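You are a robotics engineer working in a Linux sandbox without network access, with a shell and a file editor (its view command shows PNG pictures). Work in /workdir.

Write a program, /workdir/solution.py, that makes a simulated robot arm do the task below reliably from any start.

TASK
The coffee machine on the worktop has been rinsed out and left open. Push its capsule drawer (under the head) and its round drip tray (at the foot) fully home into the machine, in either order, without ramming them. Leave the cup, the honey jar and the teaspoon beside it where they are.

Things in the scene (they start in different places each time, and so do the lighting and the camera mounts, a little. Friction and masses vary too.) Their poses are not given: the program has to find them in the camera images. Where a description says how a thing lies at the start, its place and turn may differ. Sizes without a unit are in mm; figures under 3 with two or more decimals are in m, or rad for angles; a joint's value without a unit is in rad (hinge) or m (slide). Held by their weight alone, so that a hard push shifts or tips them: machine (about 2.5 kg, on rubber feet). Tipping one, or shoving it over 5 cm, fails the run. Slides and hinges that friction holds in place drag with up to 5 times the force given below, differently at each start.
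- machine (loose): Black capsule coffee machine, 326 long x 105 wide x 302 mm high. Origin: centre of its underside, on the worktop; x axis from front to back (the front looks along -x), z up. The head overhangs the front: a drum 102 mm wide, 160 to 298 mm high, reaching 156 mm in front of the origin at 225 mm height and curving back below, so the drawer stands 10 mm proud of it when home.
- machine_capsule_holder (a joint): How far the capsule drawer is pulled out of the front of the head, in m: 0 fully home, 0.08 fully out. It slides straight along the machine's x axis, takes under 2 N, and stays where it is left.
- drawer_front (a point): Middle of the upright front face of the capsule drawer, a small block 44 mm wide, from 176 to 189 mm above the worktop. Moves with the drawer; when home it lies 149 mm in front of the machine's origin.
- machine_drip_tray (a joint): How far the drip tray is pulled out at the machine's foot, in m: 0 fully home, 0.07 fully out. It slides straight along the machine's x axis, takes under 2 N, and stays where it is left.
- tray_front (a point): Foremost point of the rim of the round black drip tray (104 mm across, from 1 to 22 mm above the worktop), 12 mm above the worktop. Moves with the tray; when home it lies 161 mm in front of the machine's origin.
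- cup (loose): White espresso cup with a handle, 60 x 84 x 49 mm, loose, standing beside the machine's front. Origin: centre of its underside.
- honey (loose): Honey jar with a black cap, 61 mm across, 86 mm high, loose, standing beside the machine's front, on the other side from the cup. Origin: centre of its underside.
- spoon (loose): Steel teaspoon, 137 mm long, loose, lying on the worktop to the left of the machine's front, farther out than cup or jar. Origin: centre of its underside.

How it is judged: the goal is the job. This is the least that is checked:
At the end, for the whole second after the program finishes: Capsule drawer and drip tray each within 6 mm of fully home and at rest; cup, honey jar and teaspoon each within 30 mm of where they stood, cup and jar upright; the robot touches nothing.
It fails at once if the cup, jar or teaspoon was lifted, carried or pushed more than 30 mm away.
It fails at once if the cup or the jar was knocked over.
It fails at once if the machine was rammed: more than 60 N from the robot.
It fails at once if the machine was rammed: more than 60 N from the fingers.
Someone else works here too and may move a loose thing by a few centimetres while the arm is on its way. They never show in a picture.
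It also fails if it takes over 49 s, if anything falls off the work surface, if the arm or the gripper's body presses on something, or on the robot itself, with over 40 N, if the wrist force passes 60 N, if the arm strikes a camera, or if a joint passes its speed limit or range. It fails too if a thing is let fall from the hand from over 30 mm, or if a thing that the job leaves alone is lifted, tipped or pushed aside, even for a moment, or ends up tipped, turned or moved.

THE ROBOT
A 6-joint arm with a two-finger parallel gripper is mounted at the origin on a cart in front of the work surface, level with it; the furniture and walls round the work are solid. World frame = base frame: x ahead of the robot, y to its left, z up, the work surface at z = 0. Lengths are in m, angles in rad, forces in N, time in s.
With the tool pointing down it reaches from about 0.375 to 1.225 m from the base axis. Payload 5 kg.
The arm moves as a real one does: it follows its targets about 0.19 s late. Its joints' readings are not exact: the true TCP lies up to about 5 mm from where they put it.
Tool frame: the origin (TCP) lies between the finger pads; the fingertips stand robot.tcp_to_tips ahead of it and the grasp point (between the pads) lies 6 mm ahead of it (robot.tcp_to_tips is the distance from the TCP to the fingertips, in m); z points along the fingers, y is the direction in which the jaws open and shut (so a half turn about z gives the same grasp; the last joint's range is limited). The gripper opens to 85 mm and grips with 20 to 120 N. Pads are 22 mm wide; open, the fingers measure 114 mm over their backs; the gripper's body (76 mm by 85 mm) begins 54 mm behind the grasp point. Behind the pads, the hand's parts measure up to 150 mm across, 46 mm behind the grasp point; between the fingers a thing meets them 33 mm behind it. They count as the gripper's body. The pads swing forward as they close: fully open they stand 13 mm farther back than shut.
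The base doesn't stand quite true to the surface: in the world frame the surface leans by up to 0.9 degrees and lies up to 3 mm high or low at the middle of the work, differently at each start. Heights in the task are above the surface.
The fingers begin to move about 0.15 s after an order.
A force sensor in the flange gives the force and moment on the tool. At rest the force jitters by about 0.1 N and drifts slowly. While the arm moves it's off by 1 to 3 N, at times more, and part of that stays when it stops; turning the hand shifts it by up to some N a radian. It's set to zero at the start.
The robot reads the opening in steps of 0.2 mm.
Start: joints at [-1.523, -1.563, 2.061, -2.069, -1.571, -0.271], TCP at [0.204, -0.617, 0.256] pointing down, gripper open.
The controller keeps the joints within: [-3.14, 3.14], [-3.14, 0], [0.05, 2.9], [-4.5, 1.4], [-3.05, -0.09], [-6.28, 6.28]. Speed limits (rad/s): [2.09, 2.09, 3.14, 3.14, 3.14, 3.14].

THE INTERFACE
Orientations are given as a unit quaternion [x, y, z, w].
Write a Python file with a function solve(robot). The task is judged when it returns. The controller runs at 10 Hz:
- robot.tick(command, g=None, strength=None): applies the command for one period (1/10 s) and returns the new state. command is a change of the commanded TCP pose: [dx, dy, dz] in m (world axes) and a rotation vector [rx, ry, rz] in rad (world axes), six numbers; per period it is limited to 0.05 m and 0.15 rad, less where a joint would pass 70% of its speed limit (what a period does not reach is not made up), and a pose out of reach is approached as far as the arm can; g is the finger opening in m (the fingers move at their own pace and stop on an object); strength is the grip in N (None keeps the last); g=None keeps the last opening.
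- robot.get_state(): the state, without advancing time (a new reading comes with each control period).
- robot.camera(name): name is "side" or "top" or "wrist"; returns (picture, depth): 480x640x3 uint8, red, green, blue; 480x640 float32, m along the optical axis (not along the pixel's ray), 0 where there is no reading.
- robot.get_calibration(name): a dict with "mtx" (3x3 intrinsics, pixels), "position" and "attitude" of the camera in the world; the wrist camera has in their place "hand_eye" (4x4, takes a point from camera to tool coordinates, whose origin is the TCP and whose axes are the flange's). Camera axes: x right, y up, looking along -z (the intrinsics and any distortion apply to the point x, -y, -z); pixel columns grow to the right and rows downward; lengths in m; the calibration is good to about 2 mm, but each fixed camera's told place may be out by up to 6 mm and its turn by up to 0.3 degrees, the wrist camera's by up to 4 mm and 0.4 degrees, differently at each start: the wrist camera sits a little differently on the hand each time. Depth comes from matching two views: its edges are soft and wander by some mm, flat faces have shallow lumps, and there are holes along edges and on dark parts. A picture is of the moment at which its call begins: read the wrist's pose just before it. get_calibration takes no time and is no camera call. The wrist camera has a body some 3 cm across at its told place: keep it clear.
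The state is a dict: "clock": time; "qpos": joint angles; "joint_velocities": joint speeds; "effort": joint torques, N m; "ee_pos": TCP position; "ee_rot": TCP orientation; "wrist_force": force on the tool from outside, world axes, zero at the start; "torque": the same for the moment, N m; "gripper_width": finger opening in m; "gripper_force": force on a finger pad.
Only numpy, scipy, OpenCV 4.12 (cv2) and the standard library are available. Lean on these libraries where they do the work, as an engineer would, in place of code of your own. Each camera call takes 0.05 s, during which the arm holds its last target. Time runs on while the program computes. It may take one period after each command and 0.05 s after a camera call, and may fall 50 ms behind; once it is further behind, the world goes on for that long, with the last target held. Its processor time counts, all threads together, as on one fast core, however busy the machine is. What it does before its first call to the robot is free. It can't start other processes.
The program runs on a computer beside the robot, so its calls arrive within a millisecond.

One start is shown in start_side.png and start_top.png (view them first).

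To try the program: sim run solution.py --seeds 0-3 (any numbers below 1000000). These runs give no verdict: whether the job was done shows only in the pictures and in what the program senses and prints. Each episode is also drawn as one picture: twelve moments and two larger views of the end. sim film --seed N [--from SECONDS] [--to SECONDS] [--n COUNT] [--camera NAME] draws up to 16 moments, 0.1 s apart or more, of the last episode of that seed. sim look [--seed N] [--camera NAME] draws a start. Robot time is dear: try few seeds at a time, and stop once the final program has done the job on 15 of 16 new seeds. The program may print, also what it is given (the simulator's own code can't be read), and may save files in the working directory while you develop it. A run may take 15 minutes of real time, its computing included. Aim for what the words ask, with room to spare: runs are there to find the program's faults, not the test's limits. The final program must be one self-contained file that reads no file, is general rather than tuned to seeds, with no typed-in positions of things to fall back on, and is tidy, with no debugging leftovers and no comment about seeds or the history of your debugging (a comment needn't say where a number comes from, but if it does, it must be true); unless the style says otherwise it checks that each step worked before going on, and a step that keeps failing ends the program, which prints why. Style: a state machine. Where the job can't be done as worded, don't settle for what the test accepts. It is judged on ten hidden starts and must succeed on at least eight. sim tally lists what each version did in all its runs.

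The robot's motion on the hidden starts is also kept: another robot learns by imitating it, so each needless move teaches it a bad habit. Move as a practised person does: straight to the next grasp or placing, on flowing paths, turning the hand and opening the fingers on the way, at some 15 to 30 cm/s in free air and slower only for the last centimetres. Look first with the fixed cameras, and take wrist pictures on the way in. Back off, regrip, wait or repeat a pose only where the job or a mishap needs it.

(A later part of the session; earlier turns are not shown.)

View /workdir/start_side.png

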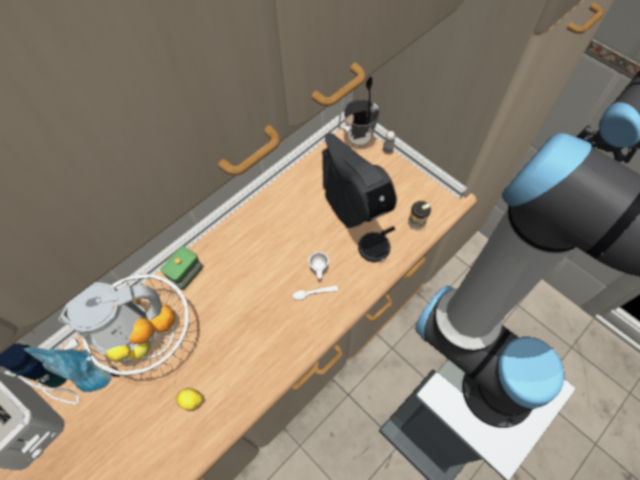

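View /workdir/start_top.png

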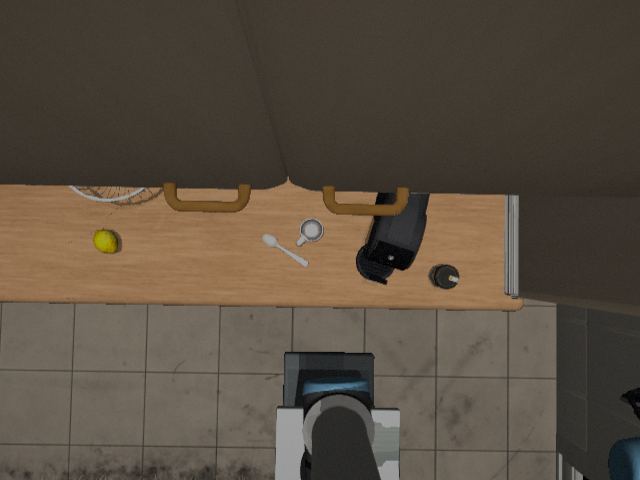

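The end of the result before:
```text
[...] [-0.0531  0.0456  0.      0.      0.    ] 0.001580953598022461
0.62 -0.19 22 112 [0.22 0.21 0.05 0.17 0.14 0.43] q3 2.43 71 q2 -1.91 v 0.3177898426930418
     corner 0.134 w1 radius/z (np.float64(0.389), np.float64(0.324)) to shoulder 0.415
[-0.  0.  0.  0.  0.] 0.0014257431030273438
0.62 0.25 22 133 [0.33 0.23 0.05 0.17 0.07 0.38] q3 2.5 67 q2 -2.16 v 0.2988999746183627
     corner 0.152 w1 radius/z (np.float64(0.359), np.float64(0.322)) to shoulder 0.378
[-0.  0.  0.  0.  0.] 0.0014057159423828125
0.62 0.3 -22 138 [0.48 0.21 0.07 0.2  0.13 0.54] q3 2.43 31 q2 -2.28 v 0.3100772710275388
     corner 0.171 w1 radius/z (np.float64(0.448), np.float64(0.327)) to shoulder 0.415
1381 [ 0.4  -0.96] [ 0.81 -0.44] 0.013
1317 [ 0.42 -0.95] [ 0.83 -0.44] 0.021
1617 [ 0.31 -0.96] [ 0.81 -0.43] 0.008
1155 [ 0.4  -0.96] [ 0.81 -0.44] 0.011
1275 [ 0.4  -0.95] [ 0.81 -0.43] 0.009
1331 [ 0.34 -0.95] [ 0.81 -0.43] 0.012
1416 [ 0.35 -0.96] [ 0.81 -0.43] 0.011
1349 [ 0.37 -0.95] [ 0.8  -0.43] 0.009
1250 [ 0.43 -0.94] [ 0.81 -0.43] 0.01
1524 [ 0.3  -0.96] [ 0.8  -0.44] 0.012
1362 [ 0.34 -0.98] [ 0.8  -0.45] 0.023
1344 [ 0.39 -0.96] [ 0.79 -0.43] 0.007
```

```bash
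cd /workdir; cat solution.py; awk 'length>120' solution.py; sim run solution.py --seeds 11
```

```text
"""Push a coffee machine's capsule drawer and drip tray home with the shut fingertips.

The side camera finds the machine roughly. A wrist picture, taken between the still open
fingers on the way in, gives its exact pose and how far each part is out. Each part is then
pushed along the machine's axis until its end stop is felt where the picture put it.
The drawer goes first, because while it is out it hangs over the place the hand needs for the tray.

Machine frame: origin under its centre, x from front to back, z up from the worktop.
"""
from contextlib import suppress
from dataclasses import dataclass

import cv2
import numpy as np
from scipy.interpolate import CubicHermiteSpline
from scipy.optimize import least_squares
from scipy.spatial import cKDTree
from scipy.spatial.transform import Rotation

DT = 0.1
LAST_RETRY = 36.0            # no new attempt is begun after this time
MAX_MISHAPS = 3

WORK_X, WORK_Y = (0.3, 1.3), (-1.0, 1.0)     # the arm's reach in front of its cart

# The machine.
MACHINE_HEIGHT = 0.302
HEAD_FRONT = -0.1585         # as the depth camera shows it
DRUM_RADIUS = 0.069
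DRUM_HEIGHT = 0.229
TRAY_RADIUS = 0.050          # as the depth camera shows it

# The hand.
PAD_HALF_WIDTH = 0.011
OPEN = 0.085
GRIP = 60.0

# Motion.
TRANSIT_SPEED = 0.22         # mean speeds in free air
HOP_SPEED = 0.15
TURN_SPEED = 0.7             # of the hand, rad/s
SWING_SPEED = 0.38           # round the base, rad/s: keeps the joints below the controller's limit
TOUCH_SPEED = 0.04
PUSH_SPEED = 0.06
CREEP_SPEED = 0.008
WALL_CLEARANCE = 0.16        # kept between the fingertips and the walls in transit
BRAKING = 4.5                # speed allowed per distance left to the creep, 1/s
LEAD_IN = 0.018              # straight run before the fingers meet a part
CREEP_ZONE = 0.004           # the creep begins this far before the expected home
OVERRUN = 0.008              # how far past the expected home the end stop is sought

# Waypoints of the fingertips in the machine frame, and the hand's lean from upright there.
VIEW_POINT = (HEAD_FRONT - 0.10, 0.0, 0.27)      # head, drawer and tray show between the open fingers
VIEW_TILT = np.radians(22)
CLEAR_POINT = (HEAD_FRONT - 0.038, 0.0, 0.176)   # on the way from the drawer down to the tray
CLEAR_TILT = np.radians(30)
END_POINT = (HEAD_FRONT - 0.04, 0.0, 0.145)      # clear of the machine, with the tray in view

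# Checks.
STOP_RISE = 3.0              # force above the sliding drag that marks the end stop
STOP_WINDOW = 0.005          # ... if it comes no farther than this before the expected home
JAM_FORCE = 13.0
BUMP_FORCE = 12.0
OFF_LINE = 0.004
HOME_TOLERANCE = 0.004
MOVED = 0.008


@dataclass(frozen=True)
class Part:
    """A sliding part, and how the hand holds itself to push it."""
    name: str
    home: float              # x of its front when home
    travel: float
    height: float            # where the fingertips' leading edge meets it
    tilt_out: float          # the hand's lean from upright with the part fully out
    tilt_home: float

    def tilt(self, x):
        """Lean enough to clear the head near home, and little farther out, to keep the
        wrist away from the robot's base."""
        return np.interp(x, [self.home - self.travel - LEAD_IN, self.home - 0.012],
                         [self.tilt_out, self.tilt_home])


DRAWER = Part("drawer", -0.149, 0.08, 0.181, np.radians(20), np.radians(38))
TRAY = Part("tray", -0.161, 0.07, 0.014, np.radians(5), np.radians(17))


class Mishap(Exception):
    """A step did not work."""


@dataclass(frozen=True)
class Frame:
    """A frame standing on the worktop."""
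    origin: np.ndarray
    axes: np.ndarray

    def local(self, points):
        return (points - self.origin) @ self.axes

    def world(self, point):
        return self.origin + self.axes @ point

    def moved(self, dx=0.0, dy=0.0, turn=0.0):
        return Frame(self.world([dx, dy, 0.0]), self.axes @ Rotation.from_euler("z", turn).as_matrix())

    @property
    def yaw(self):
        return np.arctan2(self.axes[1, 0], self.axes[0, 0])

    def pose(self, point, tilt):
        """The hand's pose (see Arm) at a point of this frame, facing along its x axis."""
        return np.r_[self.world(point), self.yaw, tilt]

    def velocity(self, vector, tilt_rate=0.0):
        """A rate of change of the hand's pose, from a vector in this frame."""
        return np.r_[self.axes @ vector, 0.0, tilt_rate]


# ---------------------------------------------------------------- vision

def deproject(depth, valid, mtx):
    """Camera-frame points of every second pixel."""
    rows, cols = np.nonzero(valid[::2, ::2])
    rows, cols = 2 * rows, 2 * cols
    d = depth[rows, cols]
    return np.c_[(cols - mtx[0, 2]) / mtx[0, 0] * d, (mtx[1, 2] - rows) / mtx[1, 1] * d, -d]


def side_cloud(robot):
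    _, depth = robot.camera("side")
    cal = robot.get_calibration("side")
    points = deproject(depth, depth > 0, cal["mtx"])
    return Rotation.from_quat(cal["attitude"]).apply(points) + cal["position"]


def wrist_cloud(robot):
    """World points from the wrist camera, without the hand and without smeared edges."""
    state = robot.get_state()
    _, depth = robot.camera("wrist")
    cal = robot.get_calibration("wrist")
    kernel = np.ones((3, 3), np.uint8)
    spread = cv2.dilate(depth, kernel) - cv2.erode(np.where(depth > 0, depth, np.inf), kernel)
    points = deproject(depth, (depth > 0) & (spread < 0.02 * depth + 0.002), cal["mtx"])
    points = points @ cal["hand_eye"][:3, :3].T + cal["hand_eye"][:3, 3]
    points = points[points[:, 2] > robot.tcp_to_tips + 0.007]
    return Rotation.from_quat(state["ee_rot"]).apply(points) + state["ee_pos"]


def crop(points, x, y, z):
    low, high = np.transpose([x, y, z])
    return points[np.all((points > low) & (points < high), axis=1)]


def raster(points, x, y, cell):
    """Plan view of points within the ranges x and y: 1 where a cell holds any."""
    edges = [np.arange(low, high + cell / 2, cell) for low, high in (x, y)]
    return (np.histogram2d(points[:, 0], points[:, 1], edges)[0] > 0).astype(np.uint8)


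def level(frame, points, bands):
    """The frame, set down on the worktop's plane as the points show it."""
    points = frame.local(points)
    design = np.c_[points[:, :2], np.ones(len(points))]
    plane = np.zeros(3)
    for band in bands:
        near = np.abs(points[:, 2] - design @ plane) < band
        if near.sum() < 300:
            raise Mishap("the worktop is not in view")
        plane = np.linalg.lstsq(design[near], points[near, 2], rcond=None)[0]
    lean = Rotation.from_rotvec([plane[1], -plane[0], 0.0]).as_matrix()
    return Frame(frame.world([0.0, 0.0, plane[2]]), frame.axes @ lean)


def survey(cloud):
    """From the side camera's cloud: the rough machine frame, and the places (x, y) of walls."""
    cloud = crop(cloud, WORK_X, WORK_Y, (-0.03, 0.45))
    worktop = level(Frame(np.zeros(3), np.eye(3)), cloud, (0.03, 0.015, 0.008))
    points = crop(worktop.local(cloud), WORK_X, WORK_Y, (0.2, 0.45))
    neighbours = cKDTree(points).query_ball_point(points, 0.015, return_length=True)
    points = points[neighbours >= 5]             # edges leave stray points in mid-air
    walls = points[points[:, 2] > MACHINE_HEIGHT + 0.04, :2]
    return find_machine(worktop, points, walls), walls


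def find_machine(worktop, points, walls):
    """Rough machine frame: the free-standing tall thing that has its height and plan."""
    cell = 0.01
    by_wall = cv2.dilate(raster(walls, WORK_X, WORK_Y, cell), np.ones((5, 5), np.uint8))
    count, labels = cv2.connectedComponents(raster(points, WORK_X, WORK_Y, cell) & (1 - by_wall))
    cells = ((points[:, :2] - [WORK_X[0], WORK_Y[0]]) / cell).astype(int)
    owner = labels[cells[:, 0], cells[:, 1]]
    found = []
    for label in range(1, count):
        blob = points[owner == label]
        if len(blob) < 100:
            continue
        centre = blob[:, :2].mean(axis=0)
        along, across = np.linalg.eigh(np.cov(blob[:, :2].T))[1].T[::-1]
        along = along * np.sign(along @ centre)  # its front faces the robot
        x, y = ((blob[:, :2] - centre) @ np.c_[along, across]).T
        front, back = np.percentile(x, [1, 99])
        top = np.percentile(blob[:, 2], 97)
        crown = blob[:, 2] > top - 0.02
        misfit = np.abs([(top - MACHINE_HEIGHT) / 0.025,
                         (back - front - 0.27) / 0.1,
                         (np.ptp(np.percentile(y, [2, 98])) - 0.1) / 0.04,
                         (x[crown].mean() - front - DRUM_RADIUS) / 0.035]).max()
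        if misfit < 1:
            origin = centre + along * (front - HEAD_FRONT) + across * y[crown].mean()
            found.append((misfit, worktop.moved(*origin, np.arctan2(along[1], along[0]))))
    if not found:
        raise Mishap("the side camera does not show the machine")
    return min(found, key=lambda candidate: candidate[0])[1]


def fit_machine(rough, cloud):
    """Exact machine frame from a wrist cloud: the tray's centre lies on its axis, and the
    front of the head's drum gives its turn and its place along the axis."""
    around = np.hypot(*(rough.local(cloud)[:, :2] - [HEAD_FRONT + 0.06, 0.0]).T) < 0.2
    machine = level(rough, cloud[around], (0.015, 0.005, 0.003))
    tray = machine.world([*find_tray(machine, cloud) + [TRAY_RADIUS, 0.0], 0.0])
    for reach in (0.08, 0.015, 0.008):
        machine = machine.moved(dy=machine.local(tray)[1])
        x, y, z = crop(machine.local(cloud), (HEAD_FRONT - reach, HEAD_FRONT + reach + 0.007),
                       (-0.036, 0.036), (0.205, 0.26)).T
        if len(x) < 150 or np.ptp(y) < 0.05:
            raise Mishap("the machine's head is not in view")
        ahead = x - (HEAD_FRONT + DRUM_RADIUS - np.sqrt(DRUM_RADIUS ** 2 - (z - DRUM_HEIGHT) ** 2))
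        fit = least_squares(lambda p: p[0] + p[1] * y - ahead, [np.median(ahead), 0.0],
                            loss="soft_l1", f_scale=0.001)
        machine = machine.moved(HEAD_FRONT + fit.x[0], 0.0, -np.arctan(fit.x[1])).moved(-HEAD_FRONT)
    if np.median(np.abs(fit.fun)) > 0.002:
        raise Mishap("what is in view does not fit the machine's head")
    return machine.moved(dy=machine.local(tray)[1])


def find_tray(machine, cloud):
    """The foremost point (x, y) of the tray in the machine frame, from the front half of its rim."""
    span_x, span_y, cell = (-0.30, 0.0), (-0.13, 0.13), 0.004
    points = crop(machine.local(cloud), span_x, span_y, (0.012, 0.028))[:, :2]
    r = round(TRAY_RADIUS / cell)
    disc = cv2.circle(np.full((2 * r + 5, 2 * r + 5), -1, np.float32), (r + 2, r + 2), r, 1, -1)
    score = cv2.filter2D(raster(points, span_x, span_y, cell).astype(np.float32), -1, disc,
                         borderType=cv2.BORDER_CONSTANT)
    centre = (np.array(np.unravel_index(score.argmax(), score.shape)) + 0.5) * cell + [span_x[0], span_y[0]]
    sectors = np.radians(np.arange(-90, 91, 6))
    for _ in range(2):
        offset = points - centre
        radius = np.hypot(*offset.T)
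        sector = np.digitize(np.arctan2(offset[:, 1], -offset[:, 0]), sectors)
        radius[radius > TRAY_RADIUS + 0.012] = 0
        outermost = [np.argmax(radius * (sector == k)) for k in range(1, len(sectors))
                     if np.any(radius[sector == k] > TRAY_RADIUS - 0.012)]
        if len(outermost) < 12:
            raise Mishap("the drip tray is not in view")
        rim = points[outermost]
        fit = least_squares(lambda c: np.hypot(*(rim - c).T) - TRAY_RADIUS, centre, loss="soft_l1", f_scale=0.001)
        centre = fit.x
    if np.median(np.abs(fit.fun)) > 0.003:
        raise Mishap("what is in view does not fit the drip tray")
    return centre - [TRAY_RADIUS, 0.0]


def find_drawer(machine, cloud):
    """x of the drawer's front in the machine frame."""
    points = crop(machine.local(cloud), (DRAWER.home - DRAWER.travel - 0.015, DRAWER.home + 0.008),
                  (-0.025, 0.025), (0.172, 0.191))
    if len(points) < 12:
        raise Mishap("the drawer is not in view")
    return np.percentile(points[:, 0], 10)


# ---------------------------------------------------------------- motion

def bow_past(walls, start, goal):
    """The least sideways bow (see Arm.glide) that keeps the way from start to goal clear of the walls."""
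    way = goal[:2] - start[:2]
    if len(walls) == 0 or np.linalg.norm(way) < WALL_CLEARANCE:
        return np.zeros(5)
    tree = cKDTree(walls)
    s = np.linspace(0, 1, 30)[:, None]
    left = np.array([-way[1], way[0]]) / np.linalg.norm(way)
    bows = [size * left for size in sorted(np.linspace(-0.12, 0.12, 25), key=abs)]
    best = max(bows, key=lambda bow: min(tree.query(start[:2] + s * way + 4 * s * (1 - s) * bow)[0].min(),
                                         WALL_CLEARANCE))
    return np.r_[best, 0.0, 0.0, 0.0]


class Arm:
    """Moves the fingertips' leading edge. A pose is [x, y, z, heading, tilt]: the edge's place,
    the way it faces, and how far the fingers point that way from straight down. The wrist
    camera is on the trailing side, away from the machine."""

    def __init__(self, robot):
        self.robot = robot
        self.edge = np.array([-PAD_HALF_WIDTH, 0.0, robot.tcp_to_tips])
        self.state = robot.get_state()
        self.opening = None
        self.target = self.measured()
        self.velocity = np.zeros(5)

    def measured(self):
        hand = Rotation.from_quat(self.state["ee_rot"])
        sideways, fingers = hand.as_matrix().T[1:]
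        heading = np.arctan2(-sideways[0], sideways[1])
        tilt = np.arctan2(fingers[:2] @ [np.cos(heading), np.sin(heading)], -fingers[2])
        return np.r_[self.state["ee_pos"] + hand.apply(self.edge), heading, tilt]

    def tcp(self, pose):
        hand = Rotation.from_euler("ZY", [pose[3], np.pi - pose[4]])
        return pose[:3] - hand.apply(self.edge), hand

    def step(self, pose):
        (p0, r0), (p1, r1) = self.tcp(self.target), self.tcp(pose)
        self.state = self.robot.tick(np.r_[p1 - p0, (r1 * r0.inv()).as_rotvec()], self.opening, GRIP)
        self.velocity = (pose - self.target) / DT
        self.target = pose

    def glide(self, goal, speed, least_time, end_velocity=np.zeros(5), bow=0.0, guarded=False):
        """Follow a cubic from the present pose and velocity to the goal's, displaced by bow at
        its middle. If guarded, fail on a bump."""
        way = goal - self.target
        swing = np.arctan2(goal[1], goal[0]) - np.arctan2(self.target[1], self.target[0])
        time = max(np.linalg.norm(way[:3]) / speed, np.linalg.norm(way[3:]) / TURN_SPEED,
                   abs(swing) / SWING_SPEED, least_time)
        steps = int(np.ceil(time / DT))
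        curve = CubicHermiteSpline([0, steps * DT], [self.target, goal], [self.velocity, end_velocity])
        zero = self.state["wrist_force"]
        for k in range(1, steps + 1):
            s = (k / steps) ** 2 * (3 - 2 * k / steps)
            self.step(curve(k * DT) + 4 * s * (1 - s) * bow)
            if guarded and np.linalg.norm(self.state["wrist_force"] - zero) > BUMP_FORCE:
                raise Mishap("the hand has met something")
        self.velocity = end_velocity

    def settle(self):
        """Come to rest, and take the pose reached as the target."""
        for _ in range(5):
            self.step(self.target)
        self.target = self.measured()


# ---------------------------------------------------------------- the job

class Job:
    """State machine: each state is a method that returns the next, or None when the job is done.
    A step that fails raises Mishap, which leads through back_off to a fresh look."""

    def __init__(self, robot):
        self.robot = robot
        self.arm = Arm(robot)
        self.machine = None
        self.walls = None
        self.front = {}          # x of each part's front in the machine frame

    def run(self):
        state, mishaps = self.look, 0
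        while state:
            try:
                state = state()
            except Mishap as mishap:
                print(f"Step '{state.__name__}' failed: {mishap}.")
                mishaps += 1
                if mishaps > MAX_MISHAPS or self.arm.state["clock"] > LAST_RETRY:
                    self.back_off()
                    print(f"Giving up after {mishaps} failed steps.")
                    return
                state = self.back_off
        print("The drawer and the tray are home.")

    # States

    def look(self):
        self.machine, self.walls = survey(side_cloud(self.robot))
        return self.approach

    def look_again(self):
        """The arm may now hide the machine from the side camera; then the last sighting serves."""
        with suppress(Mishap):
            self.machine, _ = survey(side_cloud(self.robot))
        return self.approach

    def approach(self):
        view = self.machine.pose(VIEW_POINT, VIEW_TILT)
        self.arm.opening = OPEN
        self.arm.glide(view, TRANSIT_SPEED, least_time=1.0, end_velocity=self.machine.velocity([0.0, 0.0, -0.06]),
                       bow=bow_past(self.walls, self.arm.target, view))
        return self.measure

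    def measure(self):
        cloud = wrist_cloud(self.robot)
        self.machine = fit_machine(self.machine, cloud)
        self.front = {DRAWER: find_drawer(self.machine, cloud), TRAY: find_tray(self.machine, cloud)[0]}
        print(", ".join(f"{part.name} {1000 * (part.home - x):.0f} mm out" for part, x in self.front.items()))
        if self.is_out(DRAWER):
            return self.reach_drawer
        return self.reach_tray if self.is_out(TRAY) else None

    def reach_drawer(self):
        self.line_up(DRAWER)
        self.check_tray_at(self.front[TRAY], MOVED, "the machine has been moved")
        return self.push_drawer

    def push_drawer(self):
        self.push(DRAWER)
        return self.leave_drawer

    def leave_drawer(self):
        onward = self.machine.velocity([-0.10, 0.0, -0.06], tilt_rate=-0.35)
        self.arm.glide(self.machine.pose(CLEAR_POINT, CLEAR_TILT), HOP_SPEED, least_time=0.6, end_velocity=onward)
        self.check_tray_at(self.front[TRAY], MOVED, "the machine has been moved")
        return self.reach_tray if self.is_out(TRAY) else self.withdraw

    def reach_tray(self):
        self.line_up(TRAY)
        return self.push_tray

    def push_tray(self):
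        self.push(TRAY)
        return self.withdraw

    def withdraw(self):
        self.arm.glide(self.machine.pose(END_POINT, VIEW_TILT), HOP_SPEED, least_time=1.0)
        self.arm.step(self.arm.target)
        self.check_tray_at(TRAY.home, HOME_TOLERANCE, "the tray does not look home")
        return None

    def back_off(self):
        """Stop; if the fingers are at the machine, draw them straight back from it."""
        arm = self.arm
        if self.machine is None:
            return self.look
        depth = self.machine.local(arm.target[:3])[0] - VIEW_POINT[0]
        if depth > 0.01:
            away = self.machine.velocity([-min(0.03, depth), 0.0, 0.0])
            arm.velocity = away
            arm.glide(arm.target + away, HOP_SPEED, least_time=0.4)
        arm.settle()
        return self.look_again

    # Steps shared by the states

    def is_out(self, part):
        return part.home - self.front[part] > HOME_TOLERANCE

    def check_tray_at(self, x, tolerance, complaint):
        """The tray shows past the shut fingers, so it also tells whether the machine has shifted."""
        error = find_tray(self.machine, wrist_cloud(self.robot)) - [x, 0.0]
        if abs(error[0]) > tolerance or abs(error[1]) > MOVED:
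            raise Mishap(complaint)

    def line_up(self, part):
        """Shut the fingers and swing in front of the part, arriving along its slide."""
        x = self.front[part] - LEAD_IN
        self.arm.opening = 0.0
        self.arm.glide(self.machine.pose([x, 0.0, part.height], part.tilt(x)), HOP_SPEED, least_time=1.0,
                       end_velocity=self.machine.velocity([TOUCH_SPEED, 0.0, 0.0]), guarded=True)
        if self.arm.state["gripper_width"] > 0.01:
            raise Mishap("the fingers have not shut")

    def push(self, part):
        """Slide the part in, slowing to a creep, until the force jumps above its drag at the end stop."""
        arm, machine = self.arm, self.machine
        x = machine.local(arm.target[:3])[0]
        zero = arm.state["wrist_force"]
        forces = [0.0]
        while x < part.home + OVERRUN:
            speed = TOUCH_SPEED if x < self.front[part] + 0.003 else PUSH_SPEED
            x += DT * np.clip(CREEP_SPEED + BRAKING * (part.home - CREEP_ZONE - x), CREEP_SPEED, speed)
            arm.step(machine.pose([x, 0.0, part.height], part.tilt(x)))
            force = (zero - arm.state["wrist_force"]) @ machine.axes[:, 0]
            edge = machine.local(arm.measured()[:3])
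            if edge[0] > part.home - STOP_WINDOW and force > np.median(forces[-5:]) + STOP_RISE:
                print(f"{part.name}: end stop felt {1000 * (edge[0] - part.home):+.1f} mm from where it was "
                      f"expected, after a drag of {np.median(forces[-5:]):.1f} N")
                self.front[part] = part.home
                arm.velocity = machine.velocity([-TOUCH_SPEED, 0.0, 0.0])
                return
            if min(force, forces[-1]) > JAM_FORCE:
                raise Mishap(f"the {part.name} resists before it is home")
            if edge[0] > self.front[part] and np.hypot(edge[1], edge[2] - part.height) > OFF_LINE:
                raise Mishap(f"the fingers are off the {part.name}'s line")
            forces.append(force)
        raise Mishap(f"no end stop was felt on the {part.name}")


def solve(robot):
    Job(robot).run()
seed 11: ran (12.35 s)
  peaks (forces smoothed over 0.04 s; joint_speed as a share of its limit): {'wrist_N': 18.36, 'joint_speed': 0.48}
  printed:
    drawer 54 mm out, tray 40 mm out
    drawer: end stop felt -3.2 mm from where it was expected, after a drag of 1.3 N
    tray: end stop felt -3.9 mm from where it was expected, after a drag of 2.8 N
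    The drawer and the tray are home.
seed 11 drawn, picture: /workdir/pics/film_25_11.png
1 run
```

```bash
cd /workdir; python3 - <<'E'
s=open('solution.py').read()
def rep(a,b):
    global s
    assert s.count(a)==1,a
    s=s.replace(a,b)
rep("CREEP_ZONE = 0.004","CREEP_ZONE = 0.005")
rep("OVERRUN = 0.008","OVERRUN = 0.009")
rep("STOP_WINDOW = 0.005 ","STOP_WINDOW = 0.007 ")
rep("JAM_FORCE = 13.0\n","STOPS_AGREE = 0.003          # camera error shifts both stops alike\nJAM_FORCE = 13.0\n")
rep('''    if len(points) < 12:
''','''    off_drum = np.hypot(points[:, 0] - HEAD_FRONT - DRUM_RADIUS, points[:, 2] - DRUM_HEIGHT) - DRUM_RADIUS
    points = points[off_drum > 0.002]
    if len(points) < 12:
''')
rep("in the machine frame\n\n    def run","in the machine frame\n        self.stop = {}           # how far past its expected home each part's end stop was felt\n\n    def run")
rep('''        print(", ".join(''','''        self.stop = {}
        print(", ".join(''')
rep('''                print(f"{part.name}: end stop felt {1000 * (edge[0] - part.home):+.1f} mm from where it was "
                      f"expected, after a drag of {np.median(forces[-5:]):.1f} N")
                self.front[part] = part.home
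''','''                self.stop[part] = edge[0] - part.home
                print(f"{part.name}: end stop felt {1000 * self.stop[part]:+.1f} mm from where it was expected")
''')
rep('''"the tray does not look home")
''','''"the tray does not look home")
        if np.ptp(list(self.stop.values())) > STOPS_AGREE:
            raise Mishap("one part stopped short of the other")
''')
open('solution.py','w').write(s)
E
cat > v10.py <<'E'
import pickle,glob,numpy as np,types,sys
src=open('solution.py').read().replace("    if len(points) < 12:\n","    N.append(len(points))\n    if len(points) < 12:\n")
S=types.ModuleType('S');sys.modules['S']=S;S.N=[];exec(src,S.__dict__)
class Rb:
    tcp_to_tips=.025
    def __init__(s,d): s.d=d
    def camera(s,n): return s.shot[1] if n=='wrist' else s.d[n]
    def get_state(s): return s.shot[0]
    def get_calibration(s,n): return s.d[n+'_cal']
for f in sorted(glob.glob('data/r*.pkl')):
    d=pickle.load(open(f,'rb'));r=Rb(d);m=S.survey(S.side_cloud(r))[0];o=[]
    for r.shot in d['shots']:
        if r.shot[0]['gripper_width']<.05: continue
        c=S.wrist_cloud(r);q=S.fit_machine(m,c);o.append('%.1f (%d)'%(1000*(S.find_drawer(q,c)+.149),S.N[-1]))
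    print(f,o)
E
python3 v10.py && sim run solution.py --seeds 100-107
```

```text
data/r_0.1306.pkl ['-48.4 (129)', '0.4 (83)']
data/r_0.1356.pkl []
data/r_0.1382.pkl ['-38.7 (133)', '0.1 (101)', '0.0 (92)', '0.1 (100)']
data/r_0.1479.pkl ['-36.9 (111)', '-0.1 (87)']
data/r_0.1549.pkl ['-55.1 (164)', '0.3 (76)']
data/r_0.1618.pkl ['-58.4 (188)', '-58.6 (198)', '-0.1 (85)']
data/r_0.1657.pkl ['-34.1 (138)', '0.3 (79)']
data/r_0.1668.pkl ['-49.7 (137)', '0.4 (82)']
data/r_0.1698.pkl ['-38.5 (165)', '0.2 (89)']
data/r_0.1719.pkl ['-35.6 (121)', '0.2 (74)', '0.4 (90)', '0.2 (74)']
data/r_0.1732.pkl ['-48.1 (149)', '0.3 (99)']
data/r_0.1763.pkl ['-53.7 (154)', '-53.5 (172)', '0.4 (80)']
seed 100: ran (13.45 s)
  peaks (forces smoothed over 0.04 s; joint_speed as a share of its limit): {'wrist_N': 17.89, 'joint_speed': 0.41}
  printed:
    drawer 53 mm out, tray 40 mm out
    drawer: end stop felt -1.4 mm from where it was expected
    tray: end stop felt -1.4 mm from where it was expected
    The drawer and the tray are home.
seed 101: ran (12.85 s)
  peaks (forces smoothed over 0.04 s; joint_speed as a share of its limit): {'wrist_N': 17.65, 'joint_speed': 0.51}
  printed:
    drawer 49 mm out, tray 35 mm out
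    drawer: end stop felt -0.9 mm from where it was expected
    tray: end stop felt -1.7 mm from where it was expected
    The drawer and the tray are home.
seed 102: ran (12.95 s)
  peaks (forces smoothed over 0.04 s; joint_speed as a share of its limit): {'wrist_N': 17.33, 'joint_speed': 0.46}
  printed:
    drawer 47 mm out, tray 29 mm out
    drawer: end stop felt +0.3 mm from where it was expected
    tray: end stop felt -0.2 mm from where it was expected
    The drawer and the tray are home.
seed 103: ran (12.15 s)
  peaks (forces smoothed over 0.04 s; joint_speed as a share of its limit): {'wrist_N': 14.8, 'joint_speed': 0.42}
  printed:
    drawer 57 mm out, tray 26 mm out
    drawer: end stop felt -1.0 mm from where it was expected
    tray: end stop felt -1.4 mm from where it was expected
    The drawer and the tray are home.
seed 104: ran (14.15 s)
  peaks (forces smoothed over 0.04 s; joint_speed as a share of its limit): {'wrist_N': 19.14, 'joint_speed': 0.49}
  printed:
    drawer 54 mm out, tray 33 mm out
    drawer: end stop felt +0.1 mm from where it was expected
    tray: end stop felt -0.4 mm from where it was expected
    The drawer and the tray are home.
seed 105: ran (14.55 s)
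  peaks (forces smoothed over 0.04 s; joint_speed as a share of its limit): {'wrist_N': 20.37, 'joint_speed': 0.51}
  printed:
    drawer 48 mm out, tray 39 mm out
    drawer: end stop felt +2.5 mm from where it was expected
    tray: end stop felt +1.9 mm from where it was expected
    The drawer and the tray are home.
seed 106: ran (13.15 s)
  peaks (forces smoothed over 0.04 s; joint_speed as a share of its limit): {'wrist_N': 19.98, 'joint_speed': 0.39}
  printed:
    drawer 45 mm out, tray 37 mm out
    drawer: end stop felt +2.1 mm from where it was expected
    tray: end stop felt +2.0 mm from where it was expected
    The drawer and the tray are home.
seed 107: ran (12.35 s)
  peaks (forces smoothed over 0.04 s; joint_speed as a share of its limit): {'wrist_N': 22.71, 'joint_speed': 0.45}
  printed:
    drawer 33 mm out, tray 34 mm out
    drawer: end stop felt -0.2 mm from where it was expected
    tray: end stop felt -0.5 mm from where it was expected
    The drawer and the tray are home.
seed 100 drawn, picture: /workdir/pics/film_33_100.png
seed 101 drawn, picture: /workdir/pics/film_33_101.png
seed 102 drawn, picture: /workdir/pics/film_33_102.png
seed 103 drawn, picture: /workdir/pics/film_33_103.png
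seed 104 drawn, picture: /workdir/pics/film_33_104.png
seed 105 drawn, picture: /workdir/pics/film_33_105.png
seed 106 drawn, picture: /workdir/pics/film_33_106.png
seed 107 drawn, picture: /workdir/pics/film_33_107.png
8 run
```

```bash
cd /workdir; sim run solution.py --seeds 108-115 | grep -v drawn; python3 - <<'E'
import cv2,glob,numpy as np
o=[];t=[]
for s in range(100,116):
    im=cv2.imread(sorted(glob.glob('pics/film_*_%d.png'%s))[-1])
    a=cv2.resize(im[30:190,70:240],None,fx=1.4,fy=1.4);b=cv2.resize(im[480:640,970:1140],None,fx=1.4,fy=1.4)
    top=im[840:1010,740:1100];top=cv2.resize(top,(a.shape[1]*2,a.shape[0]))
    c=np.vstack([np.hstack([a,b]),top]);cv2.putText(c,str(s),(5,20),0,.7,(0,255,255),2);o.append(c)
cv2.imwrite('a.png',np.vstack([np.hstack(o[i:i+4]) for i in range(0,16,4)]))
E
sim tally
```

View /workdir/a.png

```text
seed 108: ran (13.25 s)
  peaks (forces smoothed over 0.04 s; joint_speed as a share of its limit): {'wrist_N': 19.56, 'joint_speed': 0.55}
  printed:
    drawer 51 mm out, tray 31 mm out
    drawer: end stop felt -2.8 mm from where it was expected
    tray: end stop felt -3.6 mm from where it was expected
    The drawer and the tray are home.
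seed 109: ran (13.55 s)
  peaks (forces smoothed over 0.04 s; joint_speed as a share of its limit): {'wrist_N': 21.56, 'joint_speed': 0.45}
  printed:
    drawer 43 mm out, tray 28 mm out
    drawer: end stop felt +1.5 mm from where it was expected
    tray: end stop felt +1.7 mm from where it was expected
    The drawer and the tray are home.
seed 110: ran (13.95 s)
  peaks (forces smoothed over 0.04 s; joint_speed as a share of its limit): {'wrist_N': 18.42, 'joint_speed': 0.45}
  printed:
    drawer 51 mm out, tray 46 mm out
    drawer: end stop felt -0.4 mm from where it was expected
    tray: end stop felt +0.0 mm from where it was expected
    The drawer and the tray are home.
seed 111: ran (13.15 s)
  peaks (forces smoothed over 0.04 s; joint_speed as a share of its limit): {'wrist_N': 14.39, 'joint_speed': 0.44}
  printed:
    drawer 52 mm out, tray 43 mm out
    drawer: end stop felt +0.5 mm from where it was expected
    tray: end stop felt +1.2 mm from where it was expected
    The drawer and the tray are home.
seed 112: ran (14.55 s)
  peaks (forces smoothed over 0.04 s; joint_speed as a share of its limit): {'wrist_N': 23.39, 'joint_speed': 0.51}
  printed:
    drawer 59 mm out, tray 49 mm out
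    drawer: end stop felt +1.0 mm from where it was expected
    tray: end stop felt +0.6 mm from where it was expected
    The drawer and the tray are home.
seed 113: ran (13.85 s)
  peaks (forces smoothed over 0.04 s; joint_speed as a share of its limit): {'wrist_N': 19.59, 'joint_speed': 0.4}
  printed:
    drawer 36 mm out, tray 48 mm out
    drawer: end stop felt +4.3 mm from where it was expected
    tray: end stop felt +4.6 mm from where it was expected
    The drawer and the tray are home.
seed 114: ran (12.95 s)
  peaks (forces smoothed over 0.04 s; joint_speed as a share of its limit): {'wrist_N': 16.08, 'joint_speed': 0.4}
  printed:
    drawer 58 mm out, tray 27 mm out
    drawer: end stop felt -0.3 mm from where it was expected
    tray: end stop felt +0.2 mm from where it was expected
    The drawer and the tray are home.
seed 115: ran (14.75 s)
  peaks (forces smoothed over 0.04 s; joint_speed as a share of its limit): {'wrist_N': 17.39, 'joint_speed': 0.48}
  printed:
    drawer 56 mm out, tray 50 mm out
    drawer: end stop felt +1.3 mm from where it was expected
    tray: end stop felt +1.7 mm from where it was expected
    The drawer and the tray are home.
8 run
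version 1, grab.py: 6 runs, on seeds 0-5; peak wrist force 0 N, highest fall 0 mm, largest shift of a thing to be left alone 0 mm
version 2, survey.py: 3 runs, on seeds 0-2; peak wrist force 2 N, highest fall 0 mm, largest shift of a thing to be left alone 0 mm
version 3, survey.py: 3 runs, on seeds 3-5; peak wrist force 2 N, highest fall 0 mm, largest shift of a thing to be left alone 0 mm
version 4, dbg.py: 2 runs, on seeds 0-1; peak wrist force 18 N, highest fall 0 mm, largest shift of a thing to be left alone 0 mm
version 5, dbg.py: 6 runs, on seeds 5-10; peak wrist force 25 N, highest fall 0 mm, largest shift of a thing to be left alone 0 mm
version 6, inj0.py: 1 runs, on seeds 11; peak wrist force 6 N, highest fall 0 mm, largest shift of a thing to be left alone 0 mm
version 7, inj1.py: 1 runs, on seeds 12; peak wrist force 15 N, highest fall 0 mm, largest shift of a thing to be left alone 0 mm
version 8, inj2.py: 1 runs, on seeds 13; peak wrist force 16 N, highest fall 0 mm, largest shift of a thing to be left alone 0 mm
version 9, inj3.py: 1 runs, on seeds 14; peak wrist force 16 N, highest fall 0 mm, largest shift of a thing to be left alone 0 mm
version 10, solution.py: 1 runs, on seeds 11; peak wrist force 18 N, highest fall 0 mm, largest shift of a thing to be left alone 0 mm
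version 11, solution.py as it stands: 16 runs, on seeds 100-115; peak wrist force 23 N, highest fall 0 mm, largest shift of a thing to be left alone 0 mm
```

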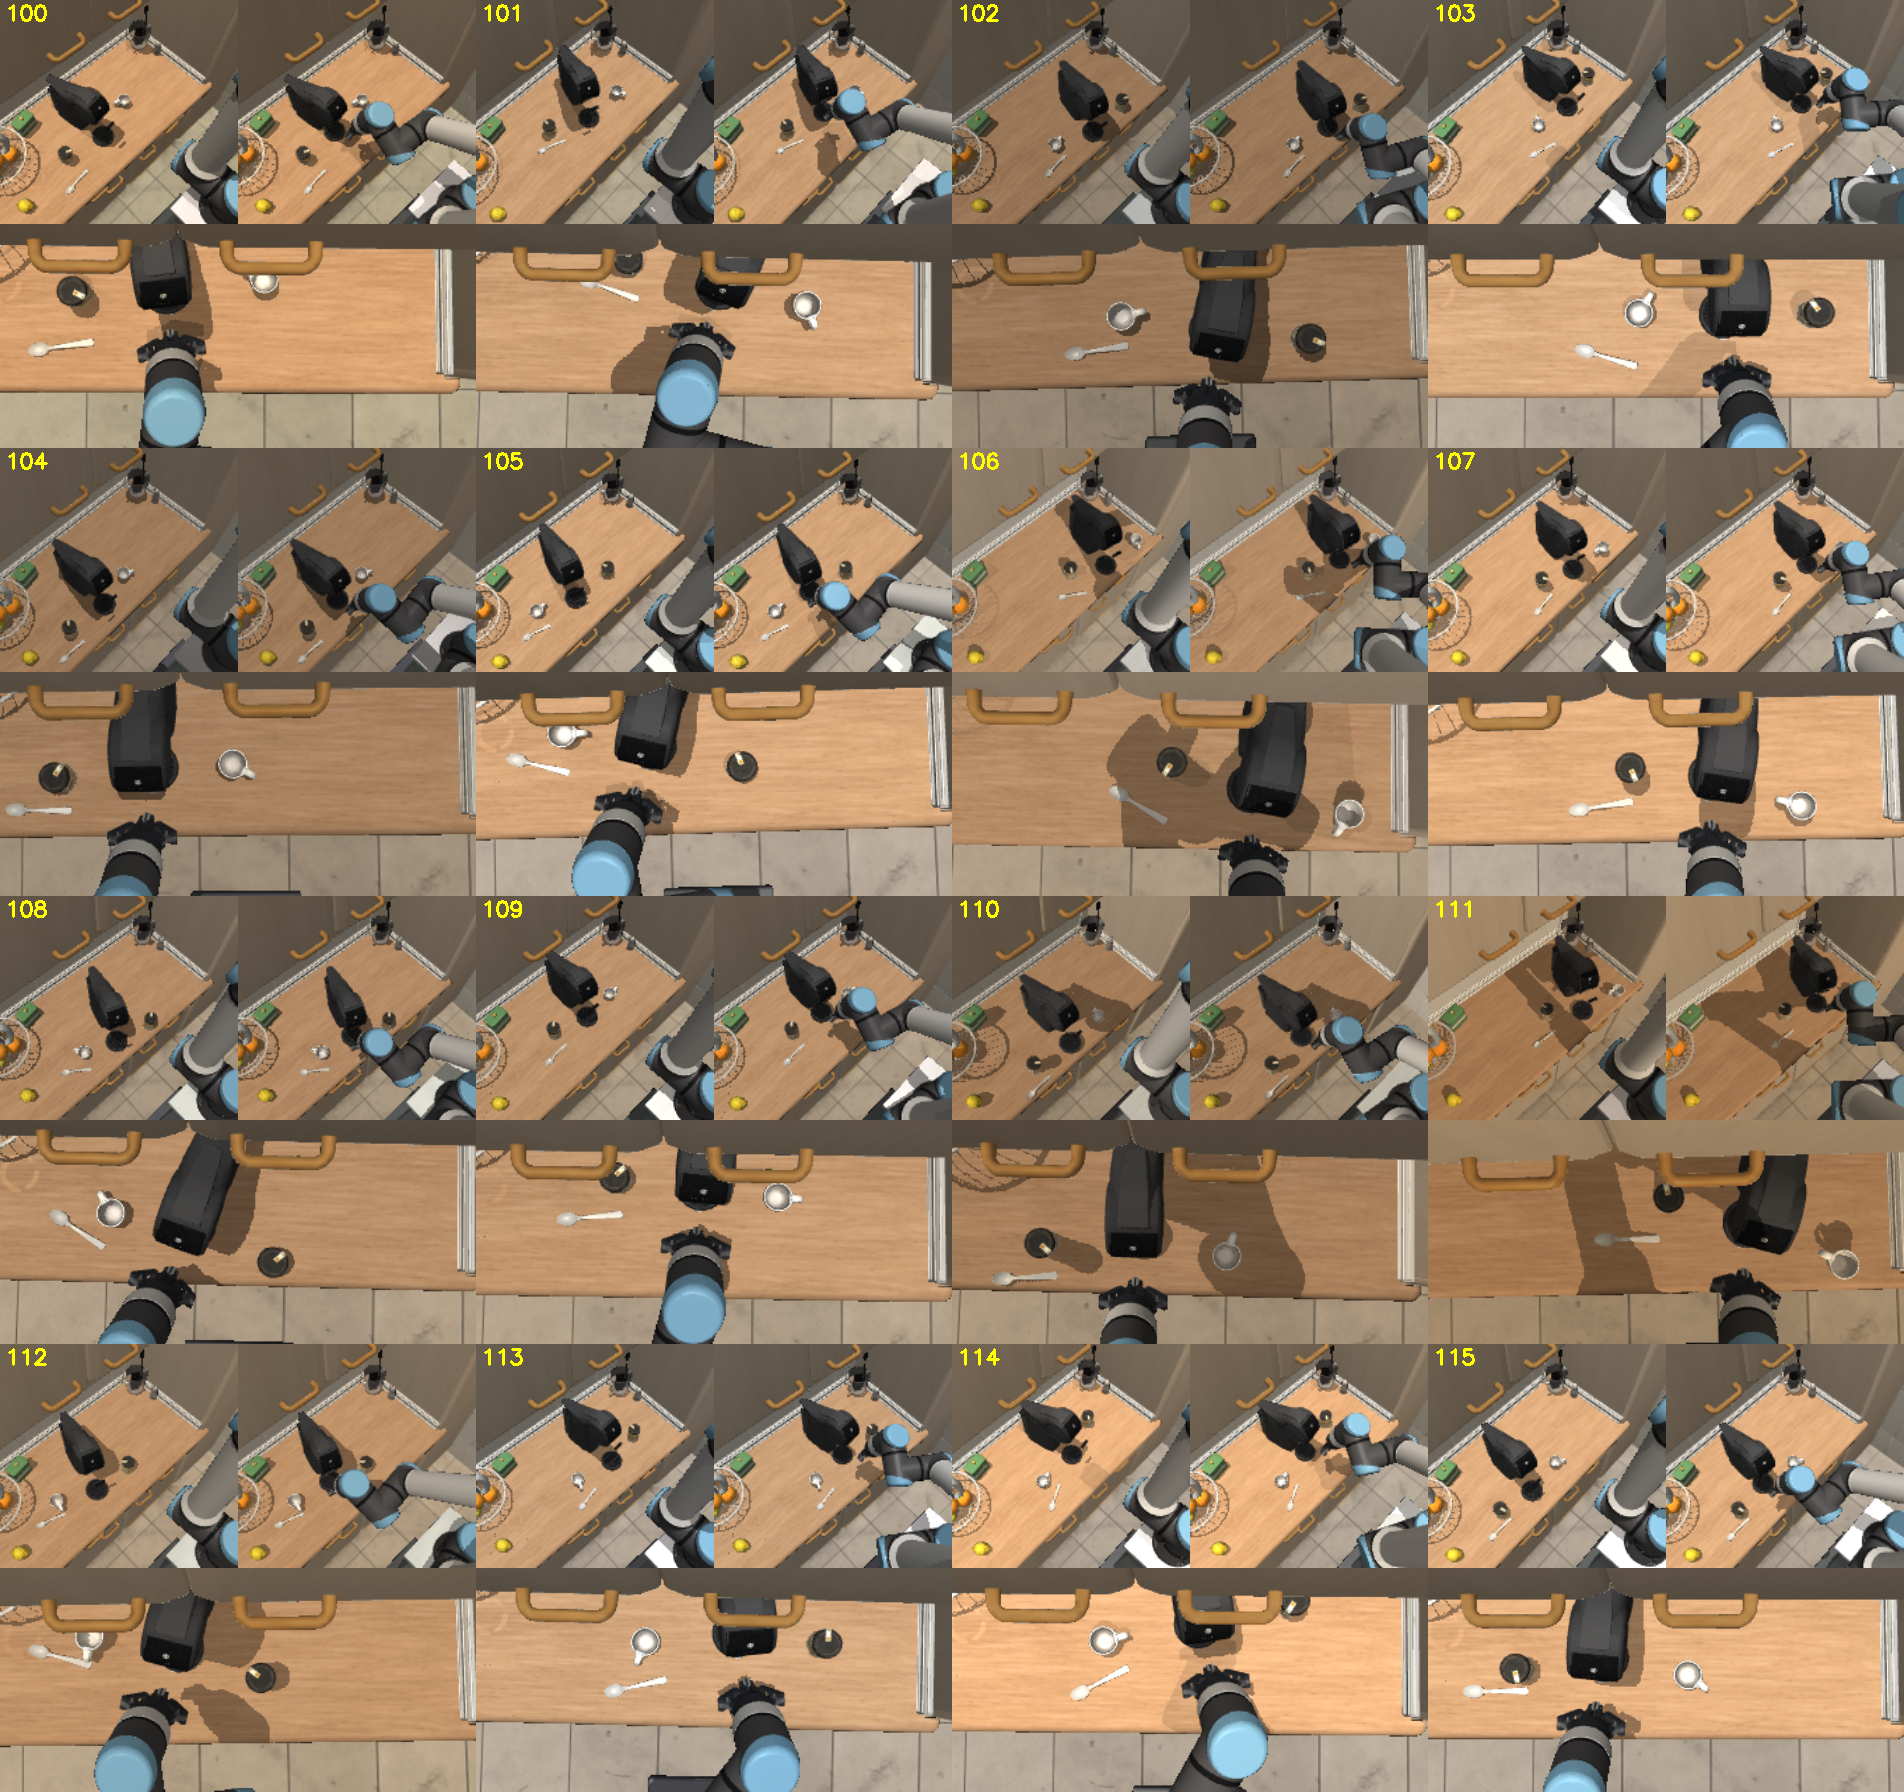

